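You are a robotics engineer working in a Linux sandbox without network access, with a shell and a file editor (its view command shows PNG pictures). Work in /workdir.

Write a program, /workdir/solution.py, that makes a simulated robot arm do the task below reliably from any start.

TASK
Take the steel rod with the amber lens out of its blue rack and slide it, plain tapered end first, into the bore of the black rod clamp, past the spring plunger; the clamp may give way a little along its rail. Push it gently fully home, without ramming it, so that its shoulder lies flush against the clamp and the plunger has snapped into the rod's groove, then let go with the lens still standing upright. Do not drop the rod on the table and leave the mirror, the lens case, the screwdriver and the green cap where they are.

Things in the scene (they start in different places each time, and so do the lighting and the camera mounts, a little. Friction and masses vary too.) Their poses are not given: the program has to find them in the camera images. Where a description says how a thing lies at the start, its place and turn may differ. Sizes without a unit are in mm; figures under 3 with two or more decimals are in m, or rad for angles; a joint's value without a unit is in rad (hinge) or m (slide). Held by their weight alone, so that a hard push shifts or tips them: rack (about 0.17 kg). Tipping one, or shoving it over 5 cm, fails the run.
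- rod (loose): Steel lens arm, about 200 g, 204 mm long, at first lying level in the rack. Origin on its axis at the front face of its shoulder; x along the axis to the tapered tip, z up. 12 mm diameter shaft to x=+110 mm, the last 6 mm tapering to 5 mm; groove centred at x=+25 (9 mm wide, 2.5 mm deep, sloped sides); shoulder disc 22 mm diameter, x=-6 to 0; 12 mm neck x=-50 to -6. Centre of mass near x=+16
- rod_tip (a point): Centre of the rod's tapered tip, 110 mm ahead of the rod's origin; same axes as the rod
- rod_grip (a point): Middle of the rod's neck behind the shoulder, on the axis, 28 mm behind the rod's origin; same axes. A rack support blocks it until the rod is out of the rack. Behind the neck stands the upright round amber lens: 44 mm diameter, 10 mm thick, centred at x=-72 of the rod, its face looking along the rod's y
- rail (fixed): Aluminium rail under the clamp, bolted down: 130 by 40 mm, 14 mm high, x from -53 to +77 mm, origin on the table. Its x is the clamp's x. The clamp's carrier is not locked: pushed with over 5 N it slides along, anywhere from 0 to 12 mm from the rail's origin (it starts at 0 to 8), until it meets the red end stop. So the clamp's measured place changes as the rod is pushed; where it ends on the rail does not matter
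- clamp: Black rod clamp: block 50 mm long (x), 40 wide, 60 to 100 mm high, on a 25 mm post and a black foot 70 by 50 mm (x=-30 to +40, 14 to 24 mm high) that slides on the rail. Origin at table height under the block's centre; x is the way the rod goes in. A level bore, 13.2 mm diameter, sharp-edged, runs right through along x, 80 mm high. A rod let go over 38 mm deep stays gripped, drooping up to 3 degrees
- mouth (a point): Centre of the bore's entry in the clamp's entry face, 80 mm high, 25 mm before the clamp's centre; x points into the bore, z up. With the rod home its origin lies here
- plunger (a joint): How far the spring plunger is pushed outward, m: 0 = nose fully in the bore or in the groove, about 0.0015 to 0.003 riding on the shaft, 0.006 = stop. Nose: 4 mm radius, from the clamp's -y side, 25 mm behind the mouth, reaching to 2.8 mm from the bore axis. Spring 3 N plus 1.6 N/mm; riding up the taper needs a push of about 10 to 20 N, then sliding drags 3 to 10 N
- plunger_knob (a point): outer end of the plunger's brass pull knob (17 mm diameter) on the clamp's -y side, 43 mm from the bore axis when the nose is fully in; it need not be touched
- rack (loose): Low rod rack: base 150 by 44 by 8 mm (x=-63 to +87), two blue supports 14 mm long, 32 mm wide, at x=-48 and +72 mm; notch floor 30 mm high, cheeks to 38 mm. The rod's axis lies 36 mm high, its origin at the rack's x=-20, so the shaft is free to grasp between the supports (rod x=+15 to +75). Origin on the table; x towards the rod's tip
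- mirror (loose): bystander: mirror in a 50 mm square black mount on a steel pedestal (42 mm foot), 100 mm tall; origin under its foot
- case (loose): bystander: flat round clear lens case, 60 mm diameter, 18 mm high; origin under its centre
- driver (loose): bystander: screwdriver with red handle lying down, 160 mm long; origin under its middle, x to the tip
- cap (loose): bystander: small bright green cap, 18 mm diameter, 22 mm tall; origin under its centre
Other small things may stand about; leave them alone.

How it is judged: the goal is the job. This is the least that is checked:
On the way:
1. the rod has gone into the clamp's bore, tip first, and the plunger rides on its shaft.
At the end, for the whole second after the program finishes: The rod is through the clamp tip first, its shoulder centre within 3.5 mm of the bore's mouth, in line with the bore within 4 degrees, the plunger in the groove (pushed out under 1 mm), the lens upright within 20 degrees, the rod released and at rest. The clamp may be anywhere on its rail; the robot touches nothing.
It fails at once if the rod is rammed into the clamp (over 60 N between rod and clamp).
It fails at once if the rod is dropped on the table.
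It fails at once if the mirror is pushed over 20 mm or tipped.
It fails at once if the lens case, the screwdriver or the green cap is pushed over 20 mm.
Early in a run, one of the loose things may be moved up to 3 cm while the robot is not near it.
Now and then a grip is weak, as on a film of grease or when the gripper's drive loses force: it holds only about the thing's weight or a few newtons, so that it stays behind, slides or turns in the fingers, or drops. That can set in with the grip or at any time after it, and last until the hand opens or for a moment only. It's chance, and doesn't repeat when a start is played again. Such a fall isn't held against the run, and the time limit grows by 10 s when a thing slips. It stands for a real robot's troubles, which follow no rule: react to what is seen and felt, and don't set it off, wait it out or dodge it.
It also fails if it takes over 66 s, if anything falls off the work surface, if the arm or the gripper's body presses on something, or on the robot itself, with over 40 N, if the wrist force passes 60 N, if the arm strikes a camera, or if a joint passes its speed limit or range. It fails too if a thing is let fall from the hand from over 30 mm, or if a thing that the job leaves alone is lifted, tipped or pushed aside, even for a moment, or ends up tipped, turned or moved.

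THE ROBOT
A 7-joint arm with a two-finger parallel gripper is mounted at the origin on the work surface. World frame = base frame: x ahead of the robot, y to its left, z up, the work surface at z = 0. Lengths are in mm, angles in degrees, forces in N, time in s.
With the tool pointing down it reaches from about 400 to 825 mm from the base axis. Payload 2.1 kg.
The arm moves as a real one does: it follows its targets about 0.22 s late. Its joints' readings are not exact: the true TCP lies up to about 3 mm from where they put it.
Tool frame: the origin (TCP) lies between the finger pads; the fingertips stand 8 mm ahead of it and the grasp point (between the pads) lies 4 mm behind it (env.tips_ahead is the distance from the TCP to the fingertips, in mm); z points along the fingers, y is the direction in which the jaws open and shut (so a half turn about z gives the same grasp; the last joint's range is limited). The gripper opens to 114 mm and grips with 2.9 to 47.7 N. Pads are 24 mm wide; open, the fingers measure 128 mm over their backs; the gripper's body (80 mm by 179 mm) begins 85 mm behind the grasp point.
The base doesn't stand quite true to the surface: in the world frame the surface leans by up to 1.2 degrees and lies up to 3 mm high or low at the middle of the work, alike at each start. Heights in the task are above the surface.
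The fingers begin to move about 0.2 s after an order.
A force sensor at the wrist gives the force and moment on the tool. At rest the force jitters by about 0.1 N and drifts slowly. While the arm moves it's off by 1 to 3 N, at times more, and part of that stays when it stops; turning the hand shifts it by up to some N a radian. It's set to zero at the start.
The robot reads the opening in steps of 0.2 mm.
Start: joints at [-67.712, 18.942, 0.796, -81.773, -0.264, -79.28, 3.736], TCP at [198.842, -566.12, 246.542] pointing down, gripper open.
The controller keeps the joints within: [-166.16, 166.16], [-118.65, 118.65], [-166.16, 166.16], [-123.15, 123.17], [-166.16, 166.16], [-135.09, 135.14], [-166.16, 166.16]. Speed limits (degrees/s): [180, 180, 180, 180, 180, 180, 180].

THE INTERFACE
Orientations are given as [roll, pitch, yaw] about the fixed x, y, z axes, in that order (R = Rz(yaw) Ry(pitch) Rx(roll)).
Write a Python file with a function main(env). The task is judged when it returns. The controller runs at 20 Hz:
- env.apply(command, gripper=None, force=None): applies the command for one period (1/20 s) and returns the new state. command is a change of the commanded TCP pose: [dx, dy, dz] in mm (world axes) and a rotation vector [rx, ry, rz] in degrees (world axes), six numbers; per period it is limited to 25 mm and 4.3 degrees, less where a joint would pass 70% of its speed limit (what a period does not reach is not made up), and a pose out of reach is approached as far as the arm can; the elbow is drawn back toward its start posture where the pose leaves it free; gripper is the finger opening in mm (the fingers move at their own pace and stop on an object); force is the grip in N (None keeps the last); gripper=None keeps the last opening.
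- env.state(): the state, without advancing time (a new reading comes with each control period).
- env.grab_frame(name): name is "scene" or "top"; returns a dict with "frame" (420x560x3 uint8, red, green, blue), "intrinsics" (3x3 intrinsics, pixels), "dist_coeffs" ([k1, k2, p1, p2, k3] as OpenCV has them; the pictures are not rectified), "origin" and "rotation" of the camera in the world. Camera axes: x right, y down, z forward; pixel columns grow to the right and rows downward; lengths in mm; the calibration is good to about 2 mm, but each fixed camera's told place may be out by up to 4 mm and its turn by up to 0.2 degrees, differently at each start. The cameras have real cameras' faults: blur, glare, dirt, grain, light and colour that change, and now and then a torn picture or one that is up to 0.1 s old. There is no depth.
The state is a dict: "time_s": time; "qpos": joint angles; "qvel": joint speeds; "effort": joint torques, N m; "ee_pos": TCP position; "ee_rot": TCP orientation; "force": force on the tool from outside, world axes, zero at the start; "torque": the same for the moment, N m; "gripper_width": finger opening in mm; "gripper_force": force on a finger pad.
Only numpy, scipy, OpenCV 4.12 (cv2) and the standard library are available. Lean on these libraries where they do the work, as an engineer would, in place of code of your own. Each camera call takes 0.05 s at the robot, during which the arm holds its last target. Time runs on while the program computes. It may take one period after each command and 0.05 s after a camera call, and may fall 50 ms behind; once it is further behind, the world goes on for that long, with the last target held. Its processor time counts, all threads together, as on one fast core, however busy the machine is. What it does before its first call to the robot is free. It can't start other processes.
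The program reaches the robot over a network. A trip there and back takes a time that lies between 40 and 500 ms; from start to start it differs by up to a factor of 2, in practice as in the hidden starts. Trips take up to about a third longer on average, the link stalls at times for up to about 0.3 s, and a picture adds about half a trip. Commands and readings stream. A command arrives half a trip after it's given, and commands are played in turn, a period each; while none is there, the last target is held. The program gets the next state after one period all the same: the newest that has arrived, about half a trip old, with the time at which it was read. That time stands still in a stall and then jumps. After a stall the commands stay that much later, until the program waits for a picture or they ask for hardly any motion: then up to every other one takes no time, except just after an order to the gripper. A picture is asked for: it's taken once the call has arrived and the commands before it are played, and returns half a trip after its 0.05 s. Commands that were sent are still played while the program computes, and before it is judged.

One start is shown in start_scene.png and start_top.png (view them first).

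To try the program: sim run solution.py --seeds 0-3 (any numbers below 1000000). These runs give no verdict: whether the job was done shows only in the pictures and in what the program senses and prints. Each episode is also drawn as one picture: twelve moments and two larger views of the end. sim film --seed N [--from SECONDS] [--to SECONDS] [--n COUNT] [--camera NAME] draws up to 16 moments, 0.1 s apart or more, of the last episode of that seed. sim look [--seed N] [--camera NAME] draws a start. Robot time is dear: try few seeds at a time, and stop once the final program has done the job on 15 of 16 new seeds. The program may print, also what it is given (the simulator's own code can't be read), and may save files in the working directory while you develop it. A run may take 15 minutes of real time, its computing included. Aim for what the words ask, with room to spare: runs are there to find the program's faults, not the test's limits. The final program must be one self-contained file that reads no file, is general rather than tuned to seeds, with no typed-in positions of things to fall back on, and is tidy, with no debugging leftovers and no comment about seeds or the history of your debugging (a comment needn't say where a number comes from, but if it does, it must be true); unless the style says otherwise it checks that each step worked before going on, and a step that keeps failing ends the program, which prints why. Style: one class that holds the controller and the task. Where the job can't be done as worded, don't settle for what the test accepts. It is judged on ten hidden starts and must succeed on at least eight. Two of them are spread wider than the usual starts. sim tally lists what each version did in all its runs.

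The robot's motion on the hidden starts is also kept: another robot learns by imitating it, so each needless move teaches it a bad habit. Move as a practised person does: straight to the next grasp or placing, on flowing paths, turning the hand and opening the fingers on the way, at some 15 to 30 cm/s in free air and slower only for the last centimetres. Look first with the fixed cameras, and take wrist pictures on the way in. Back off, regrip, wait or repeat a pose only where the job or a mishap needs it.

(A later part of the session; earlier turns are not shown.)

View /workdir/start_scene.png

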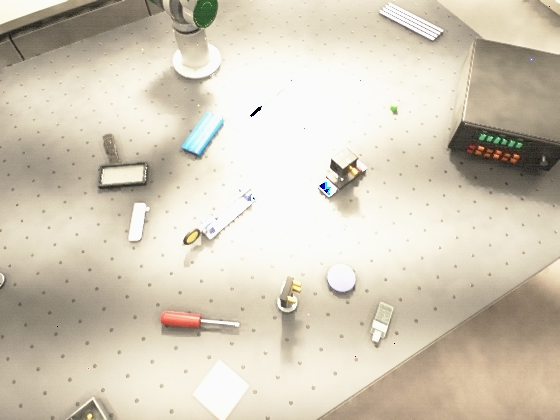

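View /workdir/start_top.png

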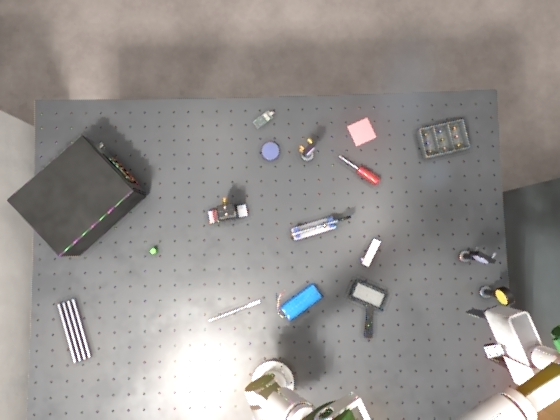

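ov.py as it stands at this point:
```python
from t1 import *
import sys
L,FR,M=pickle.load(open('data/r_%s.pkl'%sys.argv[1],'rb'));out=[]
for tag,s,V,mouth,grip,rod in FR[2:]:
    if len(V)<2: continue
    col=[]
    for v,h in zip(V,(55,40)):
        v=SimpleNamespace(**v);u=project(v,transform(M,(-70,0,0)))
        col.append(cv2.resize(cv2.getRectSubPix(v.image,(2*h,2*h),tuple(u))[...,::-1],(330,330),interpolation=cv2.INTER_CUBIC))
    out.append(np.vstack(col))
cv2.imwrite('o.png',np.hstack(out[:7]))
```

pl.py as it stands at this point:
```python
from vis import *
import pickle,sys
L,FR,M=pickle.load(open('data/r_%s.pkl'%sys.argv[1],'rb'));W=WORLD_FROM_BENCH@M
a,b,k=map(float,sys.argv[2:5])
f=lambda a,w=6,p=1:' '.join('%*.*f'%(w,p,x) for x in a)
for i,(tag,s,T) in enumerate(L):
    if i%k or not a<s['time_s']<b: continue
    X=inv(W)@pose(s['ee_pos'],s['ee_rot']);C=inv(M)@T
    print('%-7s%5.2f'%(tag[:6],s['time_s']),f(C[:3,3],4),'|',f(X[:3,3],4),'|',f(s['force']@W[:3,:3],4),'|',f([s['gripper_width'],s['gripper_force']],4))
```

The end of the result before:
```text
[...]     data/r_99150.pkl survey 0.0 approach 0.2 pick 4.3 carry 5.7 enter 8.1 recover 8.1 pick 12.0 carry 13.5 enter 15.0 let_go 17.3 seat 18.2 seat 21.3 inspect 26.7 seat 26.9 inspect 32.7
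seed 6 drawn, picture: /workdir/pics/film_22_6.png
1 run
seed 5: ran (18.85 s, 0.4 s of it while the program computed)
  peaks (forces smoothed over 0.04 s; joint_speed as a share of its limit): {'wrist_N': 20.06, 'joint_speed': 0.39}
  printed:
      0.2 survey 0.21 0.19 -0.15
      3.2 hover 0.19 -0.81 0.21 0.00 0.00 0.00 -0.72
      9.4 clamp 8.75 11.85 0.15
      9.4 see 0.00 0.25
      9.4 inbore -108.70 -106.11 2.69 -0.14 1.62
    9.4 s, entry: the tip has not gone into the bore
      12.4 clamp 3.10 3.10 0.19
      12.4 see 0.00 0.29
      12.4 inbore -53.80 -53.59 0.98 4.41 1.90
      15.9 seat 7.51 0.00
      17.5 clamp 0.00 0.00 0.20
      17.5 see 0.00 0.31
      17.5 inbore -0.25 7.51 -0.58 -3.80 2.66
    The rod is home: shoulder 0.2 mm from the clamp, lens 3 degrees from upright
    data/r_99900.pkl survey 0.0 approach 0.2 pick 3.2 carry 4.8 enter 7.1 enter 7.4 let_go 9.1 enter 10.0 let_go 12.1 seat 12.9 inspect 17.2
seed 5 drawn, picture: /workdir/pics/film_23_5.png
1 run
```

```bash
cd /workdir; python3 ov.py 100349; cp o.png a.png; python3 ov.py 99150; cp o.png b.png; python3 ov.py 99900; python3 -c "
import cv2,numpy as np
I=[cv2.imread(x) for x in('a.png','b.png','o.png')];w=max(i.shape[1] for i in I)
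cv2.imwrite('o.png',np.vstack([np.pad(i,((0,0),(0,w-i.shape[1]),(0,0))) for i in I]))"; python3 pl.py 99150 18 26.5 4; echo; python3 pl.py 99900 11.5 16.5 3; echo; python3 pl.py 100349 10.2 20.5 4
```

View /workdir/o.png

View /workdir/pics/film_22_6.png

```text
let_go 18.07 -23.5 -0.9 -3.0 | -23.0 -1.9 -2.5 | -2.8 -4.5 -3.3 | 11.0 24.0
seat   18.27 -24.2 -0.9 -3.0 | -13.4  4.7 -3.1 |  0.7  0.5  0.2 | 32.9  0.0
seat   18.47 -38.1 -1.0 -3.9 | -18.5 -0.8 -3.5 |  0.6 -1.0 -0.0 | 37.9  0.0
seat   18.67 -58.9 -1.2 -5.1 | -33.2 -1.3 -4.9 | -0.3 -0.9  0.2 | 38.1  0.0
seat   18.87 -68.9 -1.2 -5.7 | -53.1 -0.1 -6.1 | -0.2  0.4 -0.2 | 38.1  0.0
seat   19.07 -68.9 -1.2 -5.7 | -65.0  0.4 -6.6 | -0.0 -0.1  0.4 | 38.1  0.0
seat   19.27 -68.9 -1.2 -5.7 | -67.7 -0.8 -6.1 | -0.1 -0.2  0.1 | 34.2  0.0
seat   19.47 -68.9 -1.2 -5.7 | -68.8 -2.3 -5.3 |  0.9 -1.2  0.5 | 11.0 45.0
seat   19.67 -68.9 -1.0 -5.7 | -68.7 -2.1 -5.3 | -0.3 -2.2  0.5 | 11.0 45.0
seat   19.87 -68.9 -0.3 -5.6 | -69.0 -1.4 -4.9 |  1.2 -3.1 -1.2 | 11.0 45.0
seat   20.07 -68.9  0.6 -5.5 | -69.6 -1.6 -5.3 |  1.3 -1.4  0.4 | 11.0 45.0
seat   20.27 -68.9  1.4 -5.5 | -69.9 -1.4 -5.9 | -0.4 -1.0  1.4 | 11.0 45.0
seat   20.47 -68.9  1.9 -5.4 | -70.0 -0.9 -6.1 |  0.5 -1.4  1.5 | 11.0 45.0
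seat   20.67 -68.9  2.0 -5.4 | -70.2 -0.4 -6.1 |  0.4 -1.3  1.0 | 11.0 45.0
seat   20.87 -69.8  2.0 -5.4 | -70.4  0.0 -5.7 | -0.1 -2.1 -0.1 | 11.0 45.0
seat   21.07 -70.3  2.0 -5.4 | -70.4  0.4 -5.4 |  0.4 -3.0 -1.0 | 11.0 45.0
seat   21.27 -70.3  2.0 -5.4 | -70.4  2.8 -4.5 | -0.2  0.7 -0.1 | 20.4  0.0
seat   21.47 -70.2  1.8 -5.4 | -68.8  2.5 -4.9 | -0.1  0.1  0.0 | 37.4  0.0
seat   21.67 -69.9  1.2 -5.5 | -70.7  1.5 -8.0 |  0.2  0.1 -0.3 | 38.1  0.0
seat   21.87 -69.4  0.3 -5.7 | -71.7  0.4 -8.2 | -0.5 -0.1  1.0 | 38.1  0.0
seat   22.07 -69.0 -0.4 -5.8 | -69.2  0.4 -8.2 | -0.0  0.3  0.4 | 38.1  0.0
seat   22.27 -68.9 -0.6 -5.9 | -69.7  1.2 -7.7 | -0.5 -0.1  0.2 | 38.1  0.0
seat   22.47 -68.9 -0.6 -5.9 | -69.8  2.2 -7.3 |  0.0  0.0 -0.1 | 38.1  0.0
seat   22.67 -68.9 -0.6 -5.9 | -69.7  0.1 -6.6 | -0.0  0.0 -0.3 | 22.2  0.0
seat   22.87 -68.9 -0.6 -5.9 | -69.7 -2.1 -5.7 |  0.1 -1.2 -0.1 | 11.0 45.0
seat   23.07 -68.9 -0.2 -5.9 | -69.8 -0.8 -5.0 | -0.8 -2.7 -0.8 | 11.2 33.2
seat   23.27 -68.9  0.0 -5.9 | -69.9 -1.0 -5.0 |  0.2 -2.4 -0.9 | 11.2 33.1
seat   23.47 -60.7  0.0 -4.7 | -70.0 -1.2 -5.0 |  0.3 -2.6 -0.4 | 11.2 33.1
seat   23.67 -50.2 -0.0 -4.2 | -68.6 -1.3 -4.6 | -2.2 -1.7 -0.8 | 11.2 33.1
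seat   23.87 -40.2  0.0 -4.1 | -58.6 -1.3 -4.1 | -3.8 -1.6 -0.1 | 11.4 33.3
seat   24.07 -31.0  0.0 -4.0 | -47.1 -1.5 -3.8 | -4.7 -2.5  0.4 | 11.4 33.1
seat   24.27 -24.2 -0.0 -4.0 | -35.6 -1.4 -3.7 | -4.4 -3.1 -0.2 | 11.4 33.1
seat   24.47 -19.4 -0.1 -4.0 | -26.8 -1.7 -3.4 | -4.2 -3.5 -0.2 | 11.4 33.1
seat   24.67 -14.6 -0.3 -3.9 | -19.4 -1.9 -3.2 | -0.1 -3.7 -0.5 | 11.2 32.5
seat   24.87 -9.6 -0.6 -3.8 | -17.1 -1.9 -3.0 | -5.9 -4.8  1.4 | 11.4 33.6
seat   25.07 -5.2 -0.9 -3.6 | -13.8 -1.9 -3.1 | -5.3 -4.1  1.9 | 11.4 33.1
seat   25.27 -1.0 -1.2 -3.3 | -13.4 -1.9 -3.1 | -9.1 -5.1  1.6 | 11.4 33.3
seat   25.47 -3.3 -1.4 -3.1 | -13.3 -1.9 -3.1 | -11.0 -5.5  1.3 | 11.4 33.4
seat   25.67 -13.3 -1.4 -3.1 | -13.3 -1.9 -3.1 | -9.4 -4.3  1.3 | 11.4 33.0
seat   25.87 -13.3 -1.4 -3.1 | -13.4 -0.6 -3.5 | -5.5 -1.9  2.0 | 15.0  3.3
seat   26.07 -13.3 -1.4  0.5 | -7.8  0.8 -5.2 |  1.5  1.3  0.8 | 36.4  0.0
seat   26.27 -13.3 -1.4 25.4 | -7.7  3.2 -1.5 | -1.5 -1.4 -1.8 | 37.9  0.8
seat   26.47 -13.3 -1.4 58.2 | -8.8  1.3 20.0 | -0.1  0.0 -0.2 | 38.1  0.0

enter  11.53 -29.3  0.2 -2.0 | -51.6 -0.9 -1.6 | -2.9 -0.8 -2.0 | 10.7 45.0
enter  11.68 -21.6  0.2 -2.0 | -45.4 -1.5 -2.0 | -4.9 -1.0 -1.8 | 10.7 45.0
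enter  11.83 -14.2  0.2 -2.0 | -35.3 -1.4 -2.1 | -5.3 -1.1 -2.6 | 10.7 45.0
enter  11.98 -14.2  0.2 -2.0 | -27.3 -1.4 -2.3 | -4.8 -1.7 -3.7 | 10.7 45.0
enter  12.13 -14.2  0.1 -2.1 | -21.7 -1.4 -2.3 | -4.8 -3.0 -4.7 | 10.7 45.0
let_go 12.53 -18.3  0.1 -2.1 | -17.9 -1.5 -2.4 | -4.4 -3.4 -5.7 | 10.7 45.0
let_go 12.68 -18.3  0.1 -2.1 | -17.8 -1.5 -2.5 | -3.7 -2.8 -5.3 | 10.7 45.0
let_go 12.82 -18.3  0.1 -2.1 | -16.1 -1.3 -2.2 | -1.2 -1.3  0.1 | 13.7  0.2
seat   12.97 -19.2  0.1 -2.1 | -8.2  2.4 -2.0 | -0.6 -0.5 -0.5 | 31.9  0.0
seat   13.13 -30.9  0.1 -2.6 | -13.4  0.4 -1.3 | -0.0 -0.4 -0.4 | 37.7  0.0
seat   13.28 -49.2  0.0 -3.4 | -20.7  0.9 -1.8 |  0.1 -0.2 -0.5 | 37.9  0.0
seat   13.43 -62.3  0.0 -3.9 | -36.6  0.1 -2.5 | -0.3 -0.8  0.2 | 38.1  0.0
seat   13.57 -63.8  0.0 -4.0 | -53.3 -0.2 -3.2 | -0.3  0.0  0.2 | 38.1  0.0
seat   13.72 -63.8  0.0 -4.0 | -63.8 -0.1 -3.6 | -0.2 -0.7 -0.1 | 38.1  0.0
seat   13.88 -63.8  0.0 -4.0 | -64.0  0.1 -3.8 | -0.4 -0.5 -0.2 | 38.1  0.0
seat   14.03 -63.8  0.0 -4.0 | -63.8  0.1 -3.8 | -0.2 -0.6  0.0 | 23.4  0.0
seat   14.18 -61.1 -0.0 -4.0 | -63.6 -2.3 -3.9 |  0.7 -0.7 -0.2 | 11.0 45.0
seat   14.32 -52.9 -0.0 -4.0 | -63.7 -1.6 -3.8 | -0.1 -2.1 -0.1 | 11.0 45.0
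seat   14.48 -44.7 -0.1 -4.0 | -63.5 -1.2 -3.2 | -2.6 -1.9 -0.5 | 11.0 45.0
seat   14.63 -37.4 -0.2 -4.0 | -60.4 -1.0 -3.3 | -5.3 -2.0  0.3 | 11.0 45.0
seat   14.78 -30.6 -0.3 -4.0 | -51.1 -1.2 -3.5 | -5.2 -1.6  0.8 | 11.0 45.0
seat   14.93 -24.0 -0.4 -4.0 | -44.3 -1.2 -3.4 | -6.3 -1.7  1.6 | 11.0 46.7
seat   15.07 -17.4 -0.5 -3.8 | -37.5 -1.3 -3.3 | -5.2 -1.1  2.0 | 11.0 47.1
seat   15.22 -10.8 -0.6 -3.7 | -30.5 -1.1 -3.4 | -5.6 -0.4  1.6 | 11.0 47.3
seat   15.38 -6.3 -0.6 -3.5 | -24.1 -1.3 -3.2 | -5.3 -1.2  1.9 | 11.0 47.3
seat   15.53 -2.9 -0.6 -3.4 | -17.2 -1.5 -2.9 | -4.7 -0.4  1.8 | 11.0 47.3
seat   15.68  0.6 -0.6 -3.2 | -9.1 -1.6 -2.8 | -2.9 -1.3  0.9 | 11.0 46.4
seat   15.82  4.0 -0.7 -3.0 | -6.7 -1.6 -2.6 | -8.2 -1.5  4.3 | 11.0 49.0
seat   15.97  1.7 -0.7 -2.8 | -6.7 -1.6 -2.6 | -11.3 -0.9  6.0 | 11.0 49.4
seat   16.12 -6.7 -0.7 -2.8 | -6.6 -1.7 -2.6 | -11.2 -0.1  6.1 | 11.0 50.1
seat   16.27 -6.7 -0.7 -2.8 | -6.7 -1.8 -2.7 | -8.3 -0.1  5.1 | 11.0 49.7
seat   16.43 -6.7 -0.7 -2.8 | -6.6 -5.8 -2.7 | -7.6 -6.3 -0.2 | 20.4  3.5

enter  10.32 -64.0 -0.6 -4.0 | -65.2 -0.9 -3.8 |  0.5 -0.5 -3.3 | 10.7 45.0
let_go 11.06 -64.3 -0.7 -4.0 | -64.3 -1.0 -3.8 |  0.5 -0.5 -3.0 | 10.7 45.0
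let_go 11.26 -64.3 -0.7 -4.0 | -64.3 -1.0 -3.8 |  0.6 -0.6 -2.9 | 10.7 45.0
let_go 11.46 -64.3 -0.7 -4.0 | -64.3  0.7 -3.4 |  0.6  0.3  0.1 | 23.2  0.0
feed   12.45 -65.3 -0.4 -6.2 | -64.0 -0.9 -3.8 |  0.6  0.1 -0.1 | 38.1  0.0
feed   12.65 -67.3 -0.0 -10.6 | -64.0 -3.7 -6.0 |  1.4 -0.6 -0.0 | 38.1  0.0
feed   12.85 -67.4  0.0 -10.7 | -68.9 -1.2 -10.0 |  0.5  0.3 -0.1 | 38.1  0.0
feed   13.05 -67.4  0.0 -10.7 | -69.3 -1.2 -10.8 |  0.5  0.5  0.4 | 31.6  0.0
feed   13.25 -67.4  0.0 -10.7 | -66.6 -1.3 -10.6 |  0.8 -0.1 -0.0 | 10.7 45.0
feed   13.45 -57.7 -0.0 -5.6 | -66.7 -1.2 -10.4 |  3.0 -1.0 -0.6 | 10.7 45.0
feed   13.65 -48.0 -0.1 -4.5 | -65.5 -1.1 -6.7 | -0.6 -0.1 -1.4 | 10.7 45.0
feed   13.85 -38.8 -0.2 -4.3 | -61.3 -0.9 -4.3 | -5.7 -0.7  0.1 | 10.7 45.0
feed   14.05 -30.9 -0.3 -4.3 | -52.5 -1.3 -3.9 | -5.1  0.2  1.4 | 10.7 45.0
feed   14.25 -23.3 -0.4 -4.1 | -47.3 -1.7 -3.5 | -9.7  0.8  3.9 | 10.7 45.0
feed   14.45 -23.2 -0.3 -3.6 | -41.3 -2.0 -2.7 | -9.9  2.1  7.1 | 10.7 45.0
feed   14.65 -23.2 -0.1 -2.9 | -38.4 -2.0 -2.2 | -9.1  2.3  7.0 | 10.7 45.0
feed   14.85 -23.2  0.1 -2.1 | -36.6 -1.9 -1.8 | -8.4  1.5  5.4 | 10.7 45.0
feed   15.05 -23.2  0.3 -1.4 | -35.3 -1.8 -1.6 | -7.6  0.5  3.8 | 10.7 45.0
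feed   15.25 -23.2  0.3 -0.9 | -34.1 -1.7 -1.3 | -6.6 -0.3  2.7 | 10.7 45.0
feed   15.45 -23.2  0.3 -0.6 | -33.2 -1.7 -1.1 | -5.8 -0.6  2.0 | 10.7 45.0
feed   15.65 -23.2  0.2 -0.3 | -32.6 -1.6 -1.0 | -5.3 -1.0  0.8 | 10.7 45.0
feed   15.85 -23.2  0.0 -0.2 | -32.2 -1.5 -0.8 | -5.0 -1.2  0.1 | 10.7 45.0
let_go 16.35 -31.8  0.0 -0.2 | -31.7 -1.4 -0.6 | -4.5 -1.2 -1.2 | 10.7 45.0
let_go 16.55 -31.8  0.0 -0.2 | -31.7 -1.5 -0.7 | -3.9 -1.1 -1.2 | 10.7 45.0
let_go 16.75 -31.8  0.0 -0.2 | -21.5  1.6 -0.2 |  0.3  0.0 -0.1 | 29.7  0.0
seat   16.95 -44.3  0.0 -2.0 | -28.4  1.3 -0.2 |  0.5  0.4  0.2 | 37.9  0.0
seat   17.15 -68.1  0.0 -5.4 | -37.7  0.3 -1.3 |  0.8  0.5  0.1 | 38.1  0.0
seat   17.35 -77.4 -0.0 -6.7 | -60.3 -0.4 -4.0 |  0.8 -0.0  0.5 | 38.1  0.0
seat   17.55 -77.4 -0.0 -6.7 | -77.1 -0.4 -5.9 |  0.3  0.3 -0.0 | 38.1  0.0
seat   17.75 -77.4 -0.0 -6.7 | -77.4  0.0 -6.4 |  0.5 -0.1  0.1 | 36.4  0.0
seat   17.95 -77.4 -0.0 -6.7 | -77.0 -1.4 -6.5 | -0.1 -0.5  0.1 | 12.4  0.3
seat   18.15 -69.6 -0.0 -4.9 | -77.0 -1.6 -6.5 |  0.3 -0.5  0.1 | 11.0 45.0
seat   18.35 -59.0 -0.1 -4.3 | -77.0 -0.9 -5.0 | -0.9 -0.8 -1.5 | 11.0 45.0
seat   18.55 -49.4 -0.3 -4.2 | -72.3 -0.8 -4.0 | -4.5  0.8  0.3 | 11.0 45.0
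seat   18.75 -40.5 -0.3 -4.2 | -57.0 -1.1 -3.9 | -3.7  0.1  0.9 | 11.0 45.0
seat   18.95 -31.4 -0.4 -4.1 | -44.8 -1.2 -3.7 | -3.5 -0.9  0.8 | 11.0 45.0
seat   19.15 -22.2 -0.5 -4.0 | -35.2 -1.1 -3.7 | -3.3 -1.1  1.2 | 11.0 45.0
seat   19.35 -17.5 -0.7 -3.9 | -26.0 -1.3 -3.6 | -3.0 -1.0  2.2 | 11.0 45.0
seat   19.55 -12.7 -0.9 -3.7 | -16.6 -1.6 -3.7 |  0.0 -0.2  0.8 | 11.0 45.0
seat   19.75 -7.8 -1.1 -3.6 | -15.7 -1.5 -3.5 | -3.7 -2.4  1.5 | 11.0 45.0
seat   19.95 -3.5 -1.3 -3.4 | -15.6 -1.5 -3.5 | -7.9 -1.0  3.9 | 11.0 45.0
seat   20.15 -15.6 -1.4 -3.3 | -15.6 -1.5 -3.5 | -11.2  0.2  5.8 | 11.0 45.0
seat   20.35 -15.6 -1.4 -3.3 | -15.6 -1.7 -3.5 | -7.5  0.9  5.5 | 11.0 45.0
```

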